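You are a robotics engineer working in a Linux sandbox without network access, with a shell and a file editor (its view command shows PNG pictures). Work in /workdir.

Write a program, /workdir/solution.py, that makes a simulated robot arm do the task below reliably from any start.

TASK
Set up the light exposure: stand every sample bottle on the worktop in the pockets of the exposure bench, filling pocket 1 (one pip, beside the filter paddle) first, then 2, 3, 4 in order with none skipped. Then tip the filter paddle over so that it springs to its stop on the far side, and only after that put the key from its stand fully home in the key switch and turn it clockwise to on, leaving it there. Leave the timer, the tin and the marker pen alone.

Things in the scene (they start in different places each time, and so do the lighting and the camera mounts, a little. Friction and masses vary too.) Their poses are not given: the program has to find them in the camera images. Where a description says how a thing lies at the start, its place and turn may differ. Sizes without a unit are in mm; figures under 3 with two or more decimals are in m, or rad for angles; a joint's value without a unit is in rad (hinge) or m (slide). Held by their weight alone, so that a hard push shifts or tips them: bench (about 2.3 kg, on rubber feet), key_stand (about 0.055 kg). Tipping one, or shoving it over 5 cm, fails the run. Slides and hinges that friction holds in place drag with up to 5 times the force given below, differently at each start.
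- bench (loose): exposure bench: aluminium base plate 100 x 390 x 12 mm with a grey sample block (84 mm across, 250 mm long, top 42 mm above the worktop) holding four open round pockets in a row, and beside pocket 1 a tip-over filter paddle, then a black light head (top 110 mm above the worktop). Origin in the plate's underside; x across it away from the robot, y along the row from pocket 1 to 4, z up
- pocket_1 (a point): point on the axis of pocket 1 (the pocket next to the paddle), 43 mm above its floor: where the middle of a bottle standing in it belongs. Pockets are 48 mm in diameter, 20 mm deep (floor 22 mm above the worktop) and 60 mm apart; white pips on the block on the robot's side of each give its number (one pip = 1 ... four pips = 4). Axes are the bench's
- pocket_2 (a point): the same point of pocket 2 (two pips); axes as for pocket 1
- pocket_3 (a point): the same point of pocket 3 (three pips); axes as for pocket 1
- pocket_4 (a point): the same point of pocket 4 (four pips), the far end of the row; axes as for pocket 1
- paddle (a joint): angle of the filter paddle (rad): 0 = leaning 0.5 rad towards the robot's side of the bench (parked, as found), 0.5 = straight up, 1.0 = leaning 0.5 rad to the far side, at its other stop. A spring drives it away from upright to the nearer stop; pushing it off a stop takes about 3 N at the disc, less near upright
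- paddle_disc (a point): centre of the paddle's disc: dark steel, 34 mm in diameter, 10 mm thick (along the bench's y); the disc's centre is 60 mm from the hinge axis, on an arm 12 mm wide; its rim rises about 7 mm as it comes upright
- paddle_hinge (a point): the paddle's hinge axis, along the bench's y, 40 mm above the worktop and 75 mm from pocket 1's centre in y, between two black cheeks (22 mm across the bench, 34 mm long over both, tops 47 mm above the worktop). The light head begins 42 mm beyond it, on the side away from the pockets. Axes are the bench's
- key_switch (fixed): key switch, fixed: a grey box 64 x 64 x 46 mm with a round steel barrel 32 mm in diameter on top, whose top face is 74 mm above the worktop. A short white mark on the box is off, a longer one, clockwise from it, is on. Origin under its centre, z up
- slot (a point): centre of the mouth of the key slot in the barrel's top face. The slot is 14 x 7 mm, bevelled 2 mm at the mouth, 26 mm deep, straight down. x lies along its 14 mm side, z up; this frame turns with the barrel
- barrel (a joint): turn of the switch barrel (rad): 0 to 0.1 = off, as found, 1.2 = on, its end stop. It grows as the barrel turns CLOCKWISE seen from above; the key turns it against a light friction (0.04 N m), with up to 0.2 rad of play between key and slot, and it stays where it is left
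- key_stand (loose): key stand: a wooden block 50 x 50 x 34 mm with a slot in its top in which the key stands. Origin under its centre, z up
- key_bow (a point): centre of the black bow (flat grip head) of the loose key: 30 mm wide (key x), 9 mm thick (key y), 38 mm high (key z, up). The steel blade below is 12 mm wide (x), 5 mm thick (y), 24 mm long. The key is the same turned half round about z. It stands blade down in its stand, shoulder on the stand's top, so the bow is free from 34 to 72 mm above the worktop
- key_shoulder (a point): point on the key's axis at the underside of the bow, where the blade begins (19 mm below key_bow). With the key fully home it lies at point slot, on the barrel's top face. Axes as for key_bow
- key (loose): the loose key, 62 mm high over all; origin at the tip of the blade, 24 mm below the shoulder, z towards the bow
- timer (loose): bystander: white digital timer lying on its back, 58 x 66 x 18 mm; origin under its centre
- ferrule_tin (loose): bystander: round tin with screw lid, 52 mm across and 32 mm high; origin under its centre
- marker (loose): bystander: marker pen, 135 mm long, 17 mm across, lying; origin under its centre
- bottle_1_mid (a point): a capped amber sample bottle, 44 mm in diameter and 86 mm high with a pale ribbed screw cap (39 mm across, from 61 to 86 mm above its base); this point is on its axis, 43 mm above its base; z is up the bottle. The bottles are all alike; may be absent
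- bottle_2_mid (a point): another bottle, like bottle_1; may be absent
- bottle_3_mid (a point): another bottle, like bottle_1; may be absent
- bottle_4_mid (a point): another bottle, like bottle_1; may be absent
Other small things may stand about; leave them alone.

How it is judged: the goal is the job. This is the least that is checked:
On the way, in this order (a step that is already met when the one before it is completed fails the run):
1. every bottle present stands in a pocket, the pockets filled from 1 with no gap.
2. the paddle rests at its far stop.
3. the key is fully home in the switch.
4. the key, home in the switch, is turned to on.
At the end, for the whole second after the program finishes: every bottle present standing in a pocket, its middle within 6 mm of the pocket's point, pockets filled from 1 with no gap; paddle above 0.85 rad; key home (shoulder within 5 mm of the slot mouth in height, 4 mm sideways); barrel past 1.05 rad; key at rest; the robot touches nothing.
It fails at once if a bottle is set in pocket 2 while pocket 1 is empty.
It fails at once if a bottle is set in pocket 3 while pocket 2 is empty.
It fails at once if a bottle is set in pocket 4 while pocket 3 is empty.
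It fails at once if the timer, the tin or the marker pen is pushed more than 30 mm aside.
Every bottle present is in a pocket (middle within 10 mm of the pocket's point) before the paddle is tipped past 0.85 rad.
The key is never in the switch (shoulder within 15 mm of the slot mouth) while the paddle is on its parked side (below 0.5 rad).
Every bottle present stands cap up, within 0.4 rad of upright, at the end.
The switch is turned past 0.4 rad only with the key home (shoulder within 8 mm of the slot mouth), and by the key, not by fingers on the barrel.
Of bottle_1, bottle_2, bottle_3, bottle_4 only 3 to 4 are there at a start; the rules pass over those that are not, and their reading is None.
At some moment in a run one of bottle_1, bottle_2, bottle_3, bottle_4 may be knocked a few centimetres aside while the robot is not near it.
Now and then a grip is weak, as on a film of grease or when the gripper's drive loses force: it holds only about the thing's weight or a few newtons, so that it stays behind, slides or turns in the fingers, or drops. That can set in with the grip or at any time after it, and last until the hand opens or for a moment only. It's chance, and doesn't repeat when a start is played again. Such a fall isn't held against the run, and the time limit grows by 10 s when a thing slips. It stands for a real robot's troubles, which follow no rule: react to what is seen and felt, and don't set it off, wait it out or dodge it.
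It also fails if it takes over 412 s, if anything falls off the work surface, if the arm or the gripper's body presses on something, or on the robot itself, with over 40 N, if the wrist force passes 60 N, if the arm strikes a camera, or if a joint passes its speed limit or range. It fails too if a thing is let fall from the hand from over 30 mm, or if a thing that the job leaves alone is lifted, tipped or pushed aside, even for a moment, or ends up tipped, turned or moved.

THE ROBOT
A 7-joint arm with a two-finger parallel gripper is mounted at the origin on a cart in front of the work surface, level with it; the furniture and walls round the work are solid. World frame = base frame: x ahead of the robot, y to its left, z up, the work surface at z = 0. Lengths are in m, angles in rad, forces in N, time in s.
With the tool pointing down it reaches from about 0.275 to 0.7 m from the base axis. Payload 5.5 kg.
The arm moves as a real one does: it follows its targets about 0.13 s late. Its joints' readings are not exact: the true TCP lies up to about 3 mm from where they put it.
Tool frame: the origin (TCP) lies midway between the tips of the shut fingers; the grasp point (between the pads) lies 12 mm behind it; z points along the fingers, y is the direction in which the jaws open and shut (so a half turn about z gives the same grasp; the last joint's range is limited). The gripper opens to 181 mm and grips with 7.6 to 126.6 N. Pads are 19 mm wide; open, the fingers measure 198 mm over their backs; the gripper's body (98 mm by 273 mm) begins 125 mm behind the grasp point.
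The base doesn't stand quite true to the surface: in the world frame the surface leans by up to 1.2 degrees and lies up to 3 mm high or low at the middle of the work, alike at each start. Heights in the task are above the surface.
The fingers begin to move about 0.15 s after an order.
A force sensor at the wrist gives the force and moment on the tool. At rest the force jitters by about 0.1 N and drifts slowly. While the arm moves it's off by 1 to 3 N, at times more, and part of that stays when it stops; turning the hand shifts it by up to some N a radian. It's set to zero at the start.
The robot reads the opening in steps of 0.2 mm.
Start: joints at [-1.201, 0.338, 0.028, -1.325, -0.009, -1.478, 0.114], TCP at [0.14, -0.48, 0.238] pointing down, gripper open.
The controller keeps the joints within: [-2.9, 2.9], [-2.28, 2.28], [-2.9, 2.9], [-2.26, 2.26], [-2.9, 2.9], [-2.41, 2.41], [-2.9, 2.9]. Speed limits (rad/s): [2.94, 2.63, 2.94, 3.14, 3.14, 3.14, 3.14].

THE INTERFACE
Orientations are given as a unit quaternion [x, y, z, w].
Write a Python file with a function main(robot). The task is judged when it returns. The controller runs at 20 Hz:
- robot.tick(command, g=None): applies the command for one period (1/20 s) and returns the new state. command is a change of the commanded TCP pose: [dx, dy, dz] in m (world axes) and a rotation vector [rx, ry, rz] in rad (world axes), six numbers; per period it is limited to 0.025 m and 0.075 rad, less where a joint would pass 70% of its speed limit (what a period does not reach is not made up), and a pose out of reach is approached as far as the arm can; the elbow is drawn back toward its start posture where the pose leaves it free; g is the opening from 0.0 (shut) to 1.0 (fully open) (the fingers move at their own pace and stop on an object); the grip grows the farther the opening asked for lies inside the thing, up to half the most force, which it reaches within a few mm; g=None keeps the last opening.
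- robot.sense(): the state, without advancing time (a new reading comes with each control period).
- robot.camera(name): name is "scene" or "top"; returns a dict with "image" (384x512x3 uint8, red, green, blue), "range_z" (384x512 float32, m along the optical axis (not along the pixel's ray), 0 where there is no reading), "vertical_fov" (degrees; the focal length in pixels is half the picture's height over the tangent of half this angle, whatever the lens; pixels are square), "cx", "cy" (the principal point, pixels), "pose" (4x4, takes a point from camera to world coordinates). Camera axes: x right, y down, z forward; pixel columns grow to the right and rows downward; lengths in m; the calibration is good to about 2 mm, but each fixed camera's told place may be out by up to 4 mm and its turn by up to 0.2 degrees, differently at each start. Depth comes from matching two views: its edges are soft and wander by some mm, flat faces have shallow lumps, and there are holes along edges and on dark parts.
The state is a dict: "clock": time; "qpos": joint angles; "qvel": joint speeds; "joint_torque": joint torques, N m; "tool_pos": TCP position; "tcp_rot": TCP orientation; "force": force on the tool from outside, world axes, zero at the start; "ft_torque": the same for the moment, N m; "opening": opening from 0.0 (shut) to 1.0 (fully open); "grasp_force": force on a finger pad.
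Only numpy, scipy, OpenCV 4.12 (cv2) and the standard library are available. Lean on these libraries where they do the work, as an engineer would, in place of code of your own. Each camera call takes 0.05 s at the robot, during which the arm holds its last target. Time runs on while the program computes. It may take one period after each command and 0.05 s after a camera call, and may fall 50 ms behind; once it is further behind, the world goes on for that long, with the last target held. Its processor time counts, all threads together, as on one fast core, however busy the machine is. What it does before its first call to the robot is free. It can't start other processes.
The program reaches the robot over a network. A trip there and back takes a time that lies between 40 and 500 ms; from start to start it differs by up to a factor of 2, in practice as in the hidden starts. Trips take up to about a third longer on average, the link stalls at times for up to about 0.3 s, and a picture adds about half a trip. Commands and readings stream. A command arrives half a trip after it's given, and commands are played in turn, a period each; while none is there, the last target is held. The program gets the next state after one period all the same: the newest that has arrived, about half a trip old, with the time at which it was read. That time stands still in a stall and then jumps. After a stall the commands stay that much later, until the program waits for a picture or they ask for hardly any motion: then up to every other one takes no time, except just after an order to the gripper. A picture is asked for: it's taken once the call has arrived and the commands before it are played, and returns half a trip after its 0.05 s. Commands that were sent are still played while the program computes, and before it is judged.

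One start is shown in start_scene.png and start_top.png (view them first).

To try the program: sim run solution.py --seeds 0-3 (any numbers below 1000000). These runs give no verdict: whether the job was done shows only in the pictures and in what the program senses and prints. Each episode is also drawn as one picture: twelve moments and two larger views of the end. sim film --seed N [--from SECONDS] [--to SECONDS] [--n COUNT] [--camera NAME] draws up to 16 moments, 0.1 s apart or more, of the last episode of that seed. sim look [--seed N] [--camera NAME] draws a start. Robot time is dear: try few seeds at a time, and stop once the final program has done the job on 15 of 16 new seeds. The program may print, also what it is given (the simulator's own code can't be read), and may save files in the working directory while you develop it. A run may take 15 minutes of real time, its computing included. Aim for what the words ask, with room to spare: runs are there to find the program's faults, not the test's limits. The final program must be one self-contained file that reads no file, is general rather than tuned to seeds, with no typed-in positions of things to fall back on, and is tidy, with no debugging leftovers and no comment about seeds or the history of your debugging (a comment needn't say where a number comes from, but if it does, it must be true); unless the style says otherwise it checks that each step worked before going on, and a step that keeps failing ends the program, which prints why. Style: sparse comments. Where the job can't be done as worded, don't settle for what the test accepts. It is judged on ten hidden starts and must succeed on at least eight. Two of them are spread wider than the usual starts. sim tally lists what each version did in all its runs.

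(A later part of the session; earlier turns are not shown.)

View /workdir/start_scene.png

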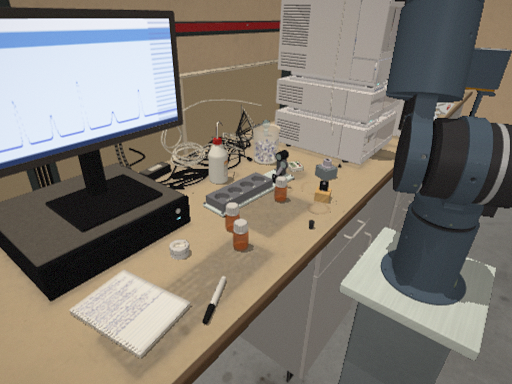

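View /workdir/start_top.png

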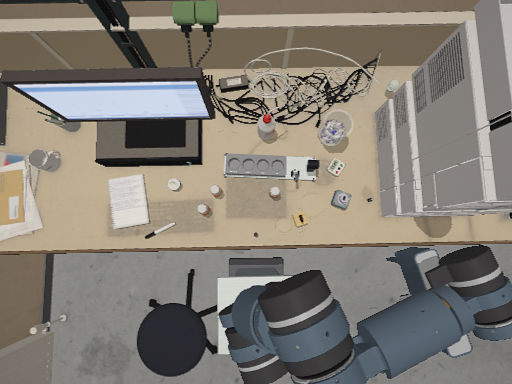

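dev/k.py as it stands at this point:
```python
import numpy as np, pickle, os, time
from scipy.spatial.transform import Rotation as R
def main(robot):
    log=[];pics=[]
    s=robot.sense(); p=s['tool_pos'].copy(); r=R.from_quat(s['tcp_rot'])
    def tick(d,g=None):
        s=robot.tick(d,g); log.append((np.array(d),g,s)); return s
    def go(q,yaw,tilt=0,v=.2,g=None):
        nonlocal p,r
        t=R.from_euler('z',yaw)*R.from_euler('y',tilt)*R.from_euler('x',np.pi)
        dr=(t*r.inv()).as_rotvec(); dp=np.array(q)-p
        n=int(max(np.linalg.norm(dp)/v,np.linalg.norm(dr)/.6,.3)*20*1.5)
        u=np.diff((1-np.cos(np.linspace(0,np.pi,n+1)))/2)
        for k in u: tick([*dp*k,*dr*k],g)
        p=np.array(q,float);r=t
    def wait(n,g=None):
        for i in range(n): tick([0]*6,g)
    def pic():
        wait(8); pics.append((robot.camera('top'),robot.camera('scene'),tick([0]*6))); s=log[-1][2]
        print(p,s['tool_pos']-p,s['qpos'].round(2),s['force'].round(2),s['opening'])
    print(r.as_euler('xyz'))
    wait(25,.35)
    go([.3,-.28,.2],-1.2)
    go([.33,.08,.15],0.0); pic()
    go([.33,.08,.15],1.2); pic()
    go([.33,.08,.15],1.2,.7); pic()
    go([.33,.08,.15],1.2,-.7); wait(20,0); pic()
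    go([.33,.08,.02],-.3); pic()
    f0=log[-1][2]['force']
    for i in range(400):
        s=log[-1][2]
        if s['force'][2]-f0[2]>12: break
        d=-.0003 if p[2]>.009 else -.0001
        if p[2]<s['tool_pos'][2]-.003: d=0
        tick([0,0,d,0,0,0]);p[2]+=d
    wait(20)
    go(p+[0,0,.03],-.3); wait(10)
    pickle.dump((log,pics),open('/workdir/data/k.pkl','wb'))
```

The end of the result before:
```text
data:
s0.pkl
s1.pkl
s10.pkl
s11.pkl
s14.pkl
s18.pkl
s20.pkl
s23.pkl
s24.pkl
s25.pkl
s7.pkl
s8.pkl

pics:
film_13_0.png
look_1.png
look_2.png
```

```bash
cd /workdir; mv data/s0.pkl data/t; mv data/s1.pkl data/s0.pkl; mv data/t data/s1.pkl; python3 - <<'E'
s=open('dev/k.py').read()
a=s.index("    go([.33,.08,.15],0.0)")
s=s[:a]+'''    go([.33,.08,.15],0.0); pic()
    go([.33,.08,.15],1.2,.3); pic()
    wait(20,0)
    go([.33,.08,.004],0); pic()
    f0=log[-1][2]['force']
    for i in range(400):
        s=log[-1][2]
        if s['force'][2]-f0[2]>4: break
        tick([0,0,-.00003,0,0,0]);p[2]-=.00003
    wait(30)
    pickle.dump((log,pics),open('/workdir/data/k.pkl','wb'))
    for d in ([.00005,0],[-.00005,0],[0,.00005],[0,-.00005]):
        for i in range(10): tick([*d,0,0,0,0])
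        wait(15)
    for i in range(50): tick([0,0,.00003,0,0,0])
    wait(15)
    pickle.dump((log,pics),open('/workdir/data/k.pkl','wb'))
'''
open('dev/k.py','w').write(s)
E
sim run dev/k.py --seeds 0; python3 - <<'E'
import pickle,numpy as np
log,pics=pickle.load(open('data/k.pkl','rb'))
np.set_printoptions(suppress=True,linewidth=200)
c=np.cumsum([l[0][:3] for l in log],0)+log[0][2]['tool_pos']
for i,l in enumerate(log):
    s=l[2]
    if i<30 and i%2==0 or 30<=i<330 and i%8==0 or i>=330 and i%4==0: print(i,round(s['clock'],2),(c[i]*1e3).round(2),((s['tool_pos']-c[i])*1e3).round(2),s['force'].round(1),s['ft_torque'].round(2),round(s['opening']*181,1),round(s['grasp_force'],1))
E
```

```text
seed 0: ran (31.48 s)
  peaks (forces smoothed over 0.04 s; joint_speed as a share of its limit): {'wrist_N': 24.28, 'joint_speed': 0.15}
  printed:
    [-3.14154358e+00  1.00983389e-03 -1.28795902e+00]
    [0.33 0.08 0.15] [ 1.98838041e-05 -3.58257339e-04  2.89229438e-04] [ 0.26 -0.    0.14 -2.   -0.   -1.14  0.4 ] [-5.85 -2.47 -0.04] 0.35035390400353905
    [0.33 0.08 0.15] [-0.00029605 -0.00064624  0.00049735] [ 0.58  0.24  0.05 -1.8  -0.18 -1.35 -0.51] [-4.71 -8.07  1.34] 0.35035390400353905
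    [0.33  0.08  0.004] [ 0.00016978 -0.00026664  0.00046428] [ 0.63  0.36 -0.28 -2.11  0.15 -0.69  0.24] [-5.64 -3.07 -0.43] 0.002621101526211015
seed 0 drawn, picture: /workdir/pics/film_14_0.png
1 run
0 0.0 [ 139.49 -479.85  238.05] [0. 0. 0.] [0. 0. 0.] [-0.   -0.   -0.01] 181.1 0.0
2 0.0 [ 139.49 -479.85  238.05] [0. 0. 0.] [0. 0. 0.] [-0.   -0.   -0.01] 181.1 0.0
4 0.02 [ 139.49 -479.85  238.05] [-0. -0. -0.] [ 0.1  0.  -0. ] [ 0.    0.02 -0.  ] 181.1 0.0
6 0.14 [ 139.49 -479.85  238.05] [-0. -0.  0.] [0.2 0.1 0. ] [ 0.01 -0.01 -0.01] 181.1 0.0
8 0.23 [ 139.49 -479.85  238.05] [ 0. -0. -0.] [-0. -0. -0.] [0.   0.01 0.  ] 181.1 0.0
10 0.32 [ 139.49 -479.85  238.05] [ 0. -0. -0.] [-0.  -0.1  0. ] [ 0.   -0.01 -0.02] 181.1 0.0
12 0.42 [ 139.49 -479.85  238.05] [-0. -0.  0.] [-0.2 -0.  -0.1] [ 0.01  0.   -0.01] 178.5 0.0
14 0.53 [ 139.49 -479.85  238.05] [ 0.  0. -0.] [-0.  -0.  -0.1] [0.   0.01 0.  ] 159.1 0.0
16 0.62 [ 139.49 -479.85  238.05] [ 0. -0.  0.] [-0.1  0.  -0. ] [ 0.02  0.02 -0.01] 137.7 0.0
18 0.74 [ 139.49 -479.85  238.05] [-0. -0.  0.] [ 0.1  0.1 -0.1] [-0.   -0.   -0.01] 112.3 0.0
20 0.84 [ 139.49 -479.85  238.05] [ 0. -0. -0.] [ 0.  -0.  -0.1] [ 0.01  0.01 -0.01] 90.5 0.0
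22 0.92 [ 139.49 -479.85  238.05] [-0. -0.  0.] [0.1 0.1 0. ] [-0.  0.  0.] 74.2 0.0
24 1.0 [ 139.49 -479.85  238.05] [ 0.  0. -0.] [ 0.  -0.  -0.1] [-0.    0.02 -0.  ] 65.2 0.0
26 1.14 [ 140.58 -478.49  237.79] [-1.1  -1.36  0.26] [ 0.  -0.  -0.1] [ 0.   -0.02  0.  ] 63.4 0.0
28 1.24 [ 143.84 -474.44  237.02] [-4.35 -5.42  1.03] [-0.   0.1  0. ] [-0.   -0.02  0.01] 63.4 0.0
32 1.43 [ 156.41 -458.78  234.04] [-16.92 -21.07   4.01] [ 0.  -0.1  0.1] [-0.   -0.01  0.  ] 63.4 0.0
40 1.83 [ 200.04 -404.46  223.7 ] [-55.77 -69.7   12.36] [-0.6 -0.4 -0.3] [-0.07  0.06 -0.  ] 63.4 0.0
48 2.24 [ 251.98 -339.79  211.38] [-75.56 -94.7   18.65] [-0.1 -0.8  0.2] [-0.03  0.02  0.01] 63.4 0.0
56 2.61 [ 290.33 -292.04  202.29] [-70.96 -85.75  17.2 ] [-0.4 -0.3 -0.3] [ 0.    0.01 -0.01] 63.4 0.0
64 3.03 [ 300.08 -279.01  199.86] [-28.14 -34.22   7.42] [ 0.3 -0.   0.6] [ 0.04 -0.02  0.  ] 63.4 0.0
72 3.42 [ 302.01 -255.88  196.65] [ -3.18 -25.61   4.26] [-0.8  0.1 -0.2] [0.02 0.02 0.  ] 63.4 0.0
80 3.83 [ 306.18 -205.8   189.69] [ -5.97 -66.03   8.54] [-0.6 -0.5  0.1] [-0.04  0.03 -0.02] 63.4 0.0
88 4.24 [ 311.88 -137.42  180.2 ] [ -9.45 -97.61  13.96] [-1.  -0.6  0.5] [-0.01  0.02  0.01] 63.4 0.0
96 4.65 [318.12 -62.58 169.8 ] [ -10.22 -110.11   15.71] [-1.8 -0.2 -0.4] [-0.02  0.09 -0.  ] 63.4 0.0
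104 5.01 [323.82   5.8  160.31] [ -10.14 -113.17   16.25] [-2.6 -1.   0. ] [-0.01  0.11  0.02] 63.4 0.0
112 5.45 [327.99  55.88 153.35] [ -7.23 -82.55  12.08] [-4.8 -1.   0.3] [-0.01  0.14  0.01] 63.4 0.0
120 5.84 [329.92  79.01 150.14] [ -3.13 -46.06   9.36] [-4.4 -2.3 -0.3] [-0.03  0.14  0.04] 63.4 0.0
128 6.25 [330.  80. 150.] [-4.16 -7.5   0.33] [-6.  -2.1 -0.1] [-0.03  0.17  0.05] 63.4 0.0
136 8.07 [330.  80. 150.] [ 0.02 -0.35  0.29] [-5.8 -2.5 -0.1] [-0.08  0.19  0.05] 63.4 0.0
144 8.47 [330.  80. 150.] [1.49 0.55 1.28] [-5.8 -2.6  0.2] [-0.07  0.17  0.03] 63.4 0.0
152 8.83 [330.  80. 150.] [ 0.38 -0.05  0.44] [-5.9 -2.8 -0.3] [-0.08  0.18  0.06] 63.4 0.0
160 9.27 [330.  80. 150.] [ 0.2  -0.24  0.4 ] [-5.5 -3.6  0.4] [-0.04  0.13  0.06] 63.4 0.0
168 9.68 [330.  80. 150.] [ 0.22 -1.63  0.4 ] [-5.9 -5.3  0.8] [-0.01  0.06  0.04] 63.4 0.0
176 10.05 [330.  80. 150.] [ 0.25 -3.09  0.46] [-6.1 -5.1  0.4] [0.08 0.02 0.08] 63.4 0.0
184 10.47 [330.  80. 150.] [ 0.29 -3.04  0.46] [-5.1 -6.4  0.9] [ 0.14 -0.02  0.05] 63.4 0.0
192 10.88 [330.  80. 150.] [ 0.17 -2.11  0.44] [-5.3 -7.9  1.1] [ 0.18 -0.02  0.08] 63.4 0.0
200 11.28 [330.  80. 150.] [-0.03  1.74  0.19] [-5.4 -8.   1.2] [0.22 0.01 0.07] 63.4 0.0
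208 13.09 [330.  80. 150.] [-0.31 -0.63  0.49] [-4.6 -7.9  1.2] [ 0.23 -0.05  0.07] 63.4 0.0
216 13.47 [330.  80. 150.] [ 0.28 -0.17  0.79] [-5.2 -8.2  1.4] [ 0.2  -0.04  0.08] 43.2 0.0
224 13.91 [330.    80.   149.13] [ 0.03 -0.26  1.31] [-4.9 -8.1  1.5] [ 0.23 -0.03  0.06] 0.5 0.0
232 14.31 [330.   80.  138.6] [ 0.05 -0.28 11.85] [-4.9 -8.1  1.4] [0.19 0.   0.07] 0.5 0.0
240 14.7 [330.    80.   117.75] [ 1.61  0.89 28.61] [-4.9 -8.1  1.2] [ 0.18 -0.02  0.08] 0.5 0.0
248 15.11 [330.    80.    90.09] [ 0.83  0.66 39.54] [-5.5 -7.1  1.6] [ 0.14 -0.    0.09] 0.5 0.0
256 15.52 [330.    80.    60.23] [ 0.29  1.89 43.93] [-6.4 -6.9  1. ] [0.08 0.01 0.07] 0.5 0.0
264 15.89 [330.    80.    33.18] [ 0.36  1.78 43.5 ] [-5.6 -5.4  0.4] [0.05 0.05 0.08] 0.5 0.0
272 16.28 [330.    80.    13.47] [ 0.37  1.65 34.71] [-6.2 -4.6  0.1] [-0.02  0.11  0.06] 0.5 0.0
280 16.71 [330.    80.     4.39] [ 0.41  0.26 18.21] [-5.9 -2.7  0.1] [-0.05  0.14  0.04] 0.5 0.0
288 17.1 [330.  80.   4.] [ 0.09 -0.85  4.23] [-5.2 -2.6  0.2] [-0.06  0.17  0.06] 0.5 0.0
296 18.86 [330.    80.     3.85] [-0.53 -0.56  0.39] [-4.4 -2.1  1.4] [ 0.1  -0.15  0.03] 0.5 0.7
304 19.23 [330.    80.     3.61] [-0.53 -0.56  0.63] [-4.4 -2.   1.5] [ 0.09 -0.15  0.03] 0.5 0.7
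312 19.66 [330.    80.     3.37] [-0.47 -0.55  0.86] [-7.2 -2.5  2.2] [-0.05  0.59  0.06] 0.5 1.1
320 20.06 [330.    80.     3.19] [-0.07 -0.49  0.9 ] [-9.2  0.5 21.9] [0.91 1.31 0.06] 0.5 10.9
328 20.48 [330.    80.     3.19] [-0.06 -0.49  0.9 ] [-11.2   0.4  23.2] [0.84 1.87 0.07] 0.5 11.5
332 20.62 [330.    80.     3.19] [-0.05 -0.48  0.9 ] [-11.5   0.4  23.2] [0.82 1.95 0.07] 0.5 11.6
336 20.87 [330.    80.     3.19] [-0.05 -0.48  0.9 ] [-11.7   0.5  23.2] [0.85 1.96 0.06] 0.5 11.6
340 21.07 [330.    80.     3.19] [-0.05 -0.48  0.9 ] [-11.5   0.4  23.1] [0.84 1.95 0.06] 0.5 11.6
344 21.27 [330.    80.     3.19] [-0.05 -0.49  0.89] [-11.5   0.5  23.4] [0.84 1.97 0.06] 0.5 11.6
348 21.45 [330.    80.     3.19] [-0.05 -0.49  0.89] [-11.4   0.3  23.3] [0.82 1.96 0.05] 0.5 11.6
352 21.66 [330.2   80.     3.19] [-0.25 -0.48  0.9 ] [-11.6   0.4  23.2] [0.82 1.96 0.06] 0.5 11.6
356 21.88 [330.4   80.     3.19] [-0.45 -0.48  0.89] [-11.6   0.2  23. ] [0.83 1.96 0.06] 0.5 11.6
360 22.07 [330.5   80.     3.19] [-0.55 -0.48  0.9 ] [-11.7   0.4  23.2] [0.85 1.96 0.06] 0.5 11.6
364 22.15 [330.5   80.     3.19] [-0.55 -0.49  0.9 ] [-11.8   0.5  23.3] [0.81 1.97 0.05] 0.5 11.6
368 22.43 [330.5   80.     3.19] [-0.56 -0.49  0.89] [-11.4   0.6  23.5] [0.84 1.96 0.07] 0.5 11.6
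372 22.65 [330.5   80.     3.19] [-0.56 -0.49  0.89] [-11.6   0.3  23.4] [0.85 1.96 0.07] 0.5 11.6
376 22.86 [330.35  80.     3.19] [-0.4  -0.48  0.9 ] [-11.4   0.5  23.3] [0.82 1.97 0.07] 0.5 11.6
380 23.04 [330.15  80.     3.19] [-0.2  -0.49  0.9 ] [-11.4   0.6  23.3] [0.85 1.97 0.06] 0.5 11.6
384 23.27 [330.    80.     3.19] [-0.05 -0.48  0.9 ] [-11.6   0.6  23.2] [0.82 1.97 0.06] 0.5 11.6
388 23.48 [330.    80.     3.19] [-0.05 -0.49  0.9 ] [-11.4   0.4  23.3] [0.83 1.97 0.07] 0.5 11.6
392 23.68 [330.    80.     3.19] [-0.05 -0.49  0.89] [-11.7   0.3  23.5] [0.83 1.98 0.05] 0.5 11.6
396 23.88 [330.    80.     3.19] [-0.05 -0.48  0.9 ] [-11.6   0.5  23.9] [0.82 1.96 0.06] 0.5 11.6
400 24.06 [330.    80.1    3.19] [-0.05 -0.58  0.9 ] [-11.6   0.4  23.3] [0.84 1.96 0.06] 0.5 11.6
404 24.06 [330.    80.3    3.19] [-0.05 -0.78  0.9 ] [-11.6   0.4  23.3] [0.84 1.96 0.06] 0.5 11.6
408 24.43 [330.    80.5    3.19] [-0.05 -0.99  0.9 ] [-11.4   0.4  23.3] [0.82 1.97 0.05] 0.5 11.6
412 24.66 [330.    80.5    3.19] [-0.05 -0.98  0.9 ] [-11.5   0.6  23.2] [0.85 1.97 0.06] 0.5 11.6
416 24.86 [330.    80.5    3.19] [-0.05 -0.98  0.9 ] [-11.4   0.5  23.4] [0.83 2.   0.07] 0.5 11.6
420 25.07 [330.    80.5    3.19] [-0.05 -0.98  0.9 ] [-11.6   0.5  23.4] [0.81 1.98 0.1 ] 0.5 11.6
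424 25.24 [330.    80.45   3.19] [-0.05 -0.93  0.9 ] [-11.7   0.4  23.5] [0.83 1.98 0.07] 0.5 11.6
428 25.46 [330.    80.25   3.19] [-0.05 -0.73  0.9 ] [-12.    0.4  23.2] [0.82 1.96 0.09] 0.5 11.6
432 25.67 [330.    80.05   3.19] [-0.05 -0.53  0.9 ] [-11.6   0.3  23.3] [0.83 1.96 0.09] 0.5 11.6
436 25.88 [330.    80.     3.19] [-0.05 -0.48  0.9 ] [-11.7   0.6  23.5] [0.84 1.97 0.08] 0.5 11.6
440 26.07 [330.    80.     3.19] [-0.05 -0.49  0.9 ] [-11.6   0.3  23.5] [0.82 1.97 0.1 ] 0.5 11.6
444 26.26 [330.    80.     3.19] [-0.05 -0.49  0.9 ] [-11.6   0.4  23.4] [0.8  1.98 0.08] 0.5 11.6
448 26.48 [330.    80.     3.19] [-0.05 -0.48  0.9 ] [-11.8   0.3  23.3] [0.83 1.97 0.1 ] 0.5 11.6
452 26.68 [330.    80.     3.31] [-0.06 -0.49  0.77] [-11.6   0.4  23.3] [0.81 1.97 0.09] 0.5 11.6
456 26.88 [330.    80.     3.43] [-0.06 -0.48  0.65] [-11.7   0.3  23.4] [0.81 1.97 0.1 ] 0.5 11.6
460 26.92 [330.    80.     3.55] [-0.05 -0.48  0.54] [-11.7   0.3  23.3] [0.83 1.98 0.07] 0.5 11.6
464 27.27 [330.    80.     3.67] [-0.05 -0.48  0.42] [-11.6   0.4  23.4] [0.84 1.98 0.08] 0.5 11.6
468 27.46 [330.    80.     3.79] [-0.05 -0.49  0.3 ] [-11.8   0.2  23.2] [0.81 1.97 0.09] 0.5 11.6
472 27.68 [330.    80.     3.91] [-0.05 -0.48  0.17] [-11.7   0.5  23.3] [0.84 2.   0.11] 0.5 11.6
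476 27.88 [330.    80.     4.03] [-0.05 -0.49  0.05] [-11.7   0.3  23.4] [0.83 1.99 0.08] 0.5 11.6
480 28.07 [330.    80.     4.15] [-0.05 -0.48 -0.06] [-11.6   0.2  23.2] [0.82 1.96 0.09] 0.5 11.6
484 28.27 [330.    80.     4.27] [-0.06 -0.49 -0.19] [-11.6   0.3  23.3] [0.83 1.96 0.09] 0.5 11.6
488 28.42 [330.    80.     4.39] [-0.06 -0.49 -0.3 ] [-11.9   0.5  23.6] [0.81 1.99 0.07] 0.5 11.6
492 28.67 [330.    80.     4.51] [-0.05 -0.49 -0.43] [-11.6   0.4  23.1] [0.82 1.97 0.08] 0.5 11.6
496 28.85 [330.    80.     4.63] [-0.05 -0.48 -0.54] [-11.5   0.4  23.3] [0.82 1.98 0.09] 0.5 11.6
500 29.07 [330.    80.     4.69] [-0.05 -0.49 -0.6 ] [-11.8   0.1  23.4] [0.82 1.97 0.1 ] 0.5 11.6
504 29.27 [330.    80.     4.69] [-0.05 -0.48 -0.6 ] [-11.6   0.2  23.4] [0.82 1.98 0.09] 0.5 11.6
508 29.43 [330.    80.     4.69] [-0.06 -0.48 -0.6 ] [-11.8   0.3  23.5] [0.81 1.98 0.09] 0.5 11.6
512 29.67 [330.    80.     4.69] [-0.05 -0.48 -0.6 ] [-11.7   0.3  23.3] [0.82 1.98 0.09] 0.5 11.6
```

```bash
cd /workdir; python3 - <<'E'
import pickle,numpy as np,cv2
log,pics=pickle.load(open('data/k.pkl','rb'))
np.set_printoptions(suppress=True,linewidth=220)
c=np.cumsum([l[0][:3] for l in log],0)+log[0][2]['tool_pos']
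q0=log[296][2]['qpos']
for i in [*range(124,140),*range(284,324),*range(324,len(log),16)]:
    s=log[i][2]; print(i,round(s['clock'],2),(c[i]*1e3).round(2),((s['tool_pos'])*1e3).round(2),s['force'].round(1),((s['qpos']-q0)*1e3).round(2),s['joint_torque'].round(1))
o=[np.hstack([cv2.resize(p[0]['image'][120:300,150:330,::-1],None,fx=3,fy=3,interpolation=cv2.INTER_CUBIC),cv2.resize(p[1]['image'][100:280,200:380,::-1],None,fx=3,fy=3,interpolation=cv2.INTER_CUBIC)]) for p in pics]
cv2.imwrite('dev/m.png',np.vstack(o))
E
```

View /workdir/dev/m.png

```text
124 6.03 [330.  80. 150.] [326.28  53.93 155.31] [-5.3 -1.6  0.6] [-522.41 -410.86  498.44   80.64 -141.8  -466.51  160.86] [12.9 19.6 15.7 24.2 -4.   4.5 -0.9]
125 6.08 [330.  80. 150.] [325.63  58.66 153.93] [-5.3 -1.6  0.1] [-508.53 -406.66  498.46   80.64 -141.81 -464.6   159.39] [12.8 19.5 13.6 34.7 -6.5  4.4 -1. ]
126 6.1 [330.  80. 150.] [325.22  60.91 153.16] [-5.1 -1.7  0.4] [-501.89 -404.34  498.46   80.64 -141.81 -463.72  158.69] [13.  17.4 11.2 40.6 -7.7  4.4 -0.8]
127 6.15 [330.  80. 150.] [324.44  64.99 151.62] [-6.1 -2.1 -0.2] [-489.19 -399.46  498.46   80.77 -142.35 -462.15  157.36] [12.8 11.5  3.  50.4 -8.4  4.6 -0.8]
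128 6.25 [330.  80. 150.] [325.84  72.5  150.33] [-6.  -2.1 -0.1] [-466.05 -390.03  498.38   85.89 -145.74 -459.52  155.07] [ 12.8   2.2 -25.4  45.8  -7.8   4.4  -1. ]
129 6.3 [330.  80. 150.] [327.06  75.84 150.21] [-5.9 -2.2 -0. ] [-455.54 -386.02  496.76   89.52 -146.95 -458.38  154.15] [ 12.1   0.8 -30.8  43.2  -7.9   4.2  -0.9]
130 6.33 [330.  80. 150.] [327.71  77.42 150.17] [-5.5 -2.1  0.2] [-448.91 -383.7   494.28   91.72 -147.7  -457.81  153.63] [ 11.8   0.5 -29.8  42.7  -7.9   4.2  -0.9]
131 7.83 [330.  80. 150.] [330.02  79.64 150.29] [-5.8 -2.5 -0. ] [-365.79 -362.29  416.08  113.71 -154.08 -456.56  152.26] [ 1.5 -7.9  0.1 45.2 -8.1  1.6 -0.3]
132 7.87 [330.  80. 150.] [330.02  79.64 150.29] [-5.8 -2.5 -0.2] [-365.79 -362.29  416.08  113.71 -154.08 -456.56  152.26] [ 1.1 -8.2  0.6 45.2 -8.1  1.5 -0.3]
133 7.91 [330.  80. 150.] [330.02  79.64 150.29] [-5.8 -2.5 -0.2] [-365.79 -362.29  416.08  113.72 -154.08 -456.56  152.26] [ 0.8 -8.7  1.1 45.2 -8.2  1.4 -0.3]
134 7.97 [330.  80. 150.] [330.02  79.64 150.29] [-5.8 -2.5 -0.3] [-365.78 -362.29  416.08  113.72 -154.08 -456.56  152.26] [ 0.3 -9.2  2.  45.3 -8.2  1.3 -0.1]
135 8.02 [330.  80. 150.] [330.02  79.64 150.29] [-5.7 -2.5 -0. ] [-365.79 -362.29  416.08  113.72 -154.08 -456.56  152.26] [-0.1 -9.7  2.7 45.5 -8.3  1.2 -0.2]
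136 8.07 [330.  80. 150.] [330.02  79.65 150.29] [-5.8 -2.5 -0.1] [-365.79 -362.29  416.08  113.72 -154.07 -456.56  152.26] [ -0.6 -10.4   3.5  45.5  -8.3   1.2  -0.1]
137 8.12 [330.  80. 150.] [330.02  79.64 150.29] [-5.8 -2.4 -0.2] [-365.79 -362.29  416.08  113.72 -154.07 -456.56  152.26] [ -1.2 -10.9   4.3  45.6  -8.2   1.   -0.1]
138 8.18 [330.  80. 150.] [330.02  79.64 150.29] [-5.6 -2.3 -0.1] [-365.78 -362.29  416.08  113.72 -154.08 -456.56  152.26] [ -1.6 -11.6   5.1  45.8  -8.3   0.9  -0.2]
139 8.22 [330.  80. 150.] [330.02  79.64 150.29] [-5.6 -2.6 -0.1] [-365.79 -362.29  416.08  113.71 -154.08 -456.56  152.26] [ -2.2 -12.1   5.7  45.7  -8.3   0.7  -0. ]
284 16.88 [330.  80.   4.] [330.26  79.47  15.06] [-5.  -3.3  0.4] [ -4.92 -11.23  14.11  31.68 -30.75 -60.68 -51.54] [ 12.8 -12.3 -23.7  -4.1   5.    4.5   1. ]
285 16.93 [330.  80.   4.] [330.3   79.28  13.23] [-5.2 -3.4 -0.2] [ -4.92  -9.44  11.63  26.38 -25.65 -50.3  -42.52] [ 16.4 -12.6 -23.6  -3.7   5.1   4.5   0.9]
286 16.98 [330.  80.   4.] [330.25  79.11  11.53] [-5.2 -2.9  0.4] [ -4.63  -7.71   9.3   21.45 -20.91 -40.8  -34.33] [ 15.3 -13.2 -23.1  -3.4   5.    4.5   0.9]
287 17.05 [330.  80.   4.] [330.15  79.08   9.52] [-5.3 -2.9  0.4] [ -3.73  -5.58   6.55  15.66 -15.21 -29.57 -24.75] [ 14.3 -14.  -22.7  -3.3   4.9   4.5   0.9]
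288 17.1 [330.  80.   4.] [330.09  79.15   8.23] [-5.2 -2.6  0.2] [ -2.92  -4.17   4.83  11.96 -11.48 -22.29 -18.63] [ 13.7 -14.5 -22.8  -3.2   5.    4.5   0.9]
289 17.14 [330.  80.   4.] [330.05  79.24   7.3 ] [-5.4 -2.2  0.2] [ -2.27  -3.14   3.62   9.3   -8.75 -17.   -14.21] [ 13.4 -14.8 -22.9  -3.2   5.    4.4   0.9]
290 17.19 [330.  80.   4.] [330.02  79.34   6.36] [-5.4 -2.7 -0.1] [ -1.57  -2.07   2.4    6.61  -5.95 -11.63  -9.74] [ 13.1 -15.1 -22.9  -3.1   4.8   4.4   0.8]
291 18.62 [330.  80.   4.] [330.17  79.73   4.46] [-5.6 -3.1 -0.4] [-0.    0.01  0.    1.06  0.   -0.04  0.  ] [ 13.  -18.7 -19.8  -8.6   4.3   4.4   0.8]
292 18.68 [330.    80.     3.97] [330.02  79.67   4.42] [-5.5 -2.9 -0.1] [-0.    0.01 -0.    0.84  0.01 -0.05  0.  ] [ 13.  -18.7 -19.7  -5.8   4.2   4.3   0.8]
293 18.73 [330.    80.     3.94] [329.61  79.5    4.29] [-5.9 -2.8 -0.2] [-0.    0.01  0.    0.23  0.   -0.05  0.  ] [ 12.9 -18.8 -19.5  -3.4   4.2   4.3   0.8]
294 18.77 [330.    80.     3.91] [329.47  79.44   4.24] [-4.6 -2.2  1.2] [ 0.  0.  0. -0. -0. -0.  0.] [ 13.  -19.  -19.3  -4.3   4.2   4.3   0.9]
295 18.82 [330.    80.     3.88] [329.47  79.44   4.24] [-4.3 -2.4  1.3] [-0.  0.  0.  0.  0.  0.  0.] [ 13.  -19.2 -19.2  -4.3   4.1   4.2   0.9]
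296 18.86 [330.    80.     3.85] [329.47  79.44   4.24] [-4.4 -2.1  1.4] [0. 0. 0. 0. 0. 0. 0.] [ 12.9 -19.2 -19.2  -4.3   4.1   4.3   0.8]
297 18.9 [330.    80.     3.82] [329.47  79.44   4.24] [-4.4 -2.2  1.1] [-0. -0. -0. -0.  0.  0.  0.] [ 13.  -19.3 -19.   -4.3   4.1   4.3   0.8]
298 18.98 [330.    80.     3.79] [329.47  79.44   4.24] [-4.6 -2.3  1.2] [ 0.  0.  0. -0.  0. -0.  0.] [ 12.9 -19.6 -18.9  -4.3   4.1   4.3   0.8]
299 19.02 [330.    80.     3.76] [329.47  79.44   4.24] [-4.3 -2.3  1.2] [ 0.   -0.   -0.   -0.    0.01 -0.    0.  ] [ 13.  -19.7 -18.7  -4.4   4.    4.2   0.8]
300 19.07 [330.    80.     3.73] [329.47  79.44   4.24] [-4.3 -2.5  1.3] [-0.  0.  0.  0.  0. -0.  0.] [ 13.  -19.9 -18.6  -4.3   4.    4.2   0.8]
301 19.13 [330.   80.    3.7] [329.47  79.44   4.24] [-4.2 -2.2  1.3] [-0. -0.  0.  0.  0. -0.  0.] [ 12.8 -19.9 -18.5  -4.4   4.    4.2   0.8]
302 19.17 [330.    80.     3.67] [329.47  79.44   4.24] [-4.2 -2.1  1.2] [-0.   -0.    0.   -0.    0.01 -0.    0.  ] [ 12.6 -19.7 -18.3  -4.5   4.    4.2   0.9]
303 19.18 [330.    80.     3.64] [329.47  79.44   4.24] [-4.5 -2.4  1.5] [-0.  0. -0. -0.  0.  0.  0.] [ 12.6 -19.5 -18.3  -4.5   3.9   4.3   0.8]
304 19.23 [330.    80.     3.61] [329.47  79.44   4.24] [-4.4 -2.   1.5] [ 0. -0.  0. -0.  0. -0.  0.] [ 12.4 -19.  -18.1  -4.6   4.    4.4   0.7]
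305 19.32 [330.    80.     3.58] [329.47  79.44   4.24] [-4.4 -2.   1.2] [-0. -0.  0. -0.  0.  0.  0.] [ 11.7 -18.3 -17.3  -4.2   4.    4.7   0.7]
306 19.35 [330.    80.     3.55] [329.47  79.44   4.24] [-4.4 -2.2  1.3] [-0.    0.01 -0.   -0.    0.    0.    0.  ] [ 11.5 -18.  -16.9  -3.9   4.    4.7   0.8]
307 19.43 [330.    80.     3.52] [329.52  79.45   4.23] [-6.6 -2.6  2. ] [-0.    0.   -0.   -0.03  0.01  0.16  0.  ] [ 10.7 -17.1 -16.1  -3.4   3.9   4.7   0.8]
308 19.48 [330.    80.     3.49] [329.52  79.45   4.23] [-6.6 -2.7  1.7] [-0.    0.   -0.   -0.03  0.01  0.16 -0.  ] [ 10.1 -16.4 -15.5  -3.    4.    5.    0.8]
309 19.51 [330.    80.     3.46] [329.52  79.45   4.23] [-6.6 -2.7  2. ] [ 0.    0.01  0.   -0.03  0.01  0.16 -0.  ] [  9.7 -15.9 -15.1  -2.8   3.9   5.1   0.7]
310 19.57 [330.    80.     3.43] [329.52  79.45   4.23] [-6.6 -2.8  2.1] [ 0.    0.    0.   -0.04  0.01  0.16 -0.  ] [  9.1 -14.9 -14.1  -2.5   4.    5.3   0.8]
311 19.62 [330.   80.    3.4] [329.51  79.45   4.23] [-6.5 -2.6  2.1] [ 0.    0.    0.   -0.04  0.01  0.16 -0.  ] [  8.4 -13.9 -13.3  -2.1   4.    5.7   0.8]
312 19.66 [330.    80.     3.37] [329.53  79.45   4.23] [-7.2 -2.5  2.2] [-0.    0.01  0.   -0.04  0.01  0.18 -0.  ] [  7.8 -13.  -12.8  -2.    4.    5.6   0.8]
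313 19.71 [330.    80.     3.34] [329.64  79.48   4.23] [-8.  -3.2  2.6] [ 0.    0.   -0.01 -0.05  0.01  0.47 -0.  ] [  7.  -11.8 -11.8  -1.7   4.    5.5   0.6]
314 19.77 [330.    80.     3.31] [329.72  79.5    4.23] [-7.9 -3.3  2.5] [-0.    0.01 -0.   -0.06  0.01  0.65 -0.01] [  6.1 -10.3 -10.9  -1.5   4.    5.6   0.7]
315 19.81 [330.    80.     3.28] [329.78  79.51   4.23] [-7.6 -3.3  2.3] [ 0.    0.01 -0.01 -0.06  0.01  0.79 -0.  ] [  5.4  -9.3 -10.1  -1.5   4.    5.6   0.7]
316 19.86 [330.    80.     3.25] [329.86  79.53   4.23] [-7.8 -3.3  2.6] [ 0.    0.01 -0.01 -0.06  0.01  0.96 -0.01] [ 4.6 -7.9 -9.  -1.3  4.1  5.7  0.6]
317 19.93 [330.    80.     3.22] [329.94  79.55   4.22] [-8.  -3.3  3. ] [ 0.    0.02 -0.01 -0.05  0.    1.14 -0.  ] [ 3.3 -7.6 -7.7 -1.1  4.2  5.6  0.7]
318 19.96 [330.    80.     3.19] [329.93  79.53   4.18] [-8.3 -2.4  6.9] [ 0.    0.16 -0.   -0.04  0.01  1.19  0.  ] [ 2.7 -9.7 -7.  -1.2  4.1  5.7  0.6]
319 20.01 [330.    80.     3.19] [329.93  79.52   4.12] [-9.1 -0.3 16.9] [ 0.01  0.4  -0.    0.02  0.02  1.25 -0.  ] [  2.4 -10.6  -6.5  -1.4   4.1   5.8   0.7]
320 20.06 [330.    80.     3.19] [329.93  79.51   4.09] [-9.2  0.5 21.9] [ 0.01  0.49  0.    0.03  0.03  1.29 -0.  ] [ 2.1 -8.7 -6.3 -1.5  4.2  5.9  0.7]
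321 20.1 [330.    80.     3.19] [329.93  79.51   4.09] [-9.7  0.6 22. ] [ 0.01  0.49  0.    0.03  0.03  1.29 -0.01] [ 2.  -8.  -6.2 -1.6  4.3  6.   0.6]
322 20.14 [330.    80.     3.19] [329.93  79.51   4.09] [-9.9  0.4 22.1] [ 0.01  0.49 -0.    0.03  0.03  1.3  -0.  ] [ 1.8 -7.7 -6.  -1.7  4.2  6.2  0.6]
323 20.23 [330.    80.     3.19] [329.94  79.52   4.09] [-10.1   0.4  22.3] [ 0.01  0.49 -0.    0.02  0.04  1.32 -0.  ] [ 1.4 -6.8 -5.6 -2.   4.3  6.4  0.6]
324 20.28 [330.    80.     3.19] [329.94  79.52   4.09] [-10.6   0.4  22.6] [ 0.02  0.49 -0.    0.02  0.03  1.32 -0.01] [ 1.3 -6.3 -5.3 -2.2  4.3  6.5  0.6]
340 21.07 [330.    80.     3.19] [329.95  79.52   4.09] [-11.5   0.4  23.1] [ 0.01  0.49  0.    0.    0.04  1.37 -0.  ] [-0.4 -5.3 -3.4 -3.3  4.2  7.   0.6]
356 21.88 [330.4   80.     3.19] [329.95  79.52   4.08] [-11.6   0.2  23. ] [ 0.02  0.5  -0.    0.01  0.04  1.37 -0.  ] [-1.5 -6.3 -1.9 -3.7  3.7  7.   0.7]
372 22.65 [330.5   80.     3.19] [329.94  79.51   4.08] [-11.6   0.3  23.4] [ 0.01  0.49 -0.    0.    0.04  1.37 -0.01] [-7.2 -0.7  1.3  1.1  3.5  6.4  0.6]
388 23.48 [330.    80.     3.19] [329.95  79.51   4.09] [-11.4   0.4  23.3] [ 0.01  0.49 -0.    0.    0.03  1.37 -0.  ] [-6.6 -5.9  2.6 -2.1  2.9  6.7  0.9]
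404 24.06 [330.    80.3    3.19] [329.95  79.52   4.09] [-11.6   0.4  23.3] [ 0.01  0.49 -0.    0.01  0.04  1.37 -0.01] [-5.2 -9.7  2.8 -5.1  2.6  7.1  1. ]
420 25.07 [330.    80.5    3.19] [329.95  79.52   4.09] [-11.6   0.5  23.4] [ 0.02  0.49 -0.    0.01  0.04  1.37  1.72] [-0.8 -9.5  5.2 -4.4  2.1  7.   0.9]
436 25.88 [330.    80.     3.19] [329.95  79.52   4.09] [-11.7   0.6  23.5] [0.02 0.49 0.   0.   0.03 1.37 1.9 ] [ -3.5 -10.8   6.3  -4.9   1.9   7.1   0.8]
452 26.68 [330.    80.     3.31] [329.94  79.51   4.08] [-11.6   0.4  23.3] [ 0.01  0.5  -0.    0.    0.03  1.36  1.9 ] [ -8.4 -12.7   6.8  -6.2   1.7   7.3   0.5]
468 27.46 [330.    80.     3.79] [329.95  79.51   4.09] [-11.8   0.2  23.2] [ 0.01  0.49 -0.    0.    0.03  1.36  1.9 ] [ -8.2 -17.7   7.   -5.6   1.    6.4   0.6]
484 28.27 [330.    80.     4.27] [329.94  79.51   4.08] [-11.6   0.3  23.3] [ 0.02  0.5  -0.01  0.    0.04  1.37  1.9 ] [ -7.1 -28.8   6.4  -3.4  -0.3   4.    0.8]
500 29.07 [330.    80.     4.69] [329.95  79.51   4.09] [-11.8   0.1  23.4] [ 0.01  0.49 -0.    0.    0.03  1.37  1.9 ] [ -6.5 -37.1   6.2  -1.9  -1.4   2.3   1. ]
```

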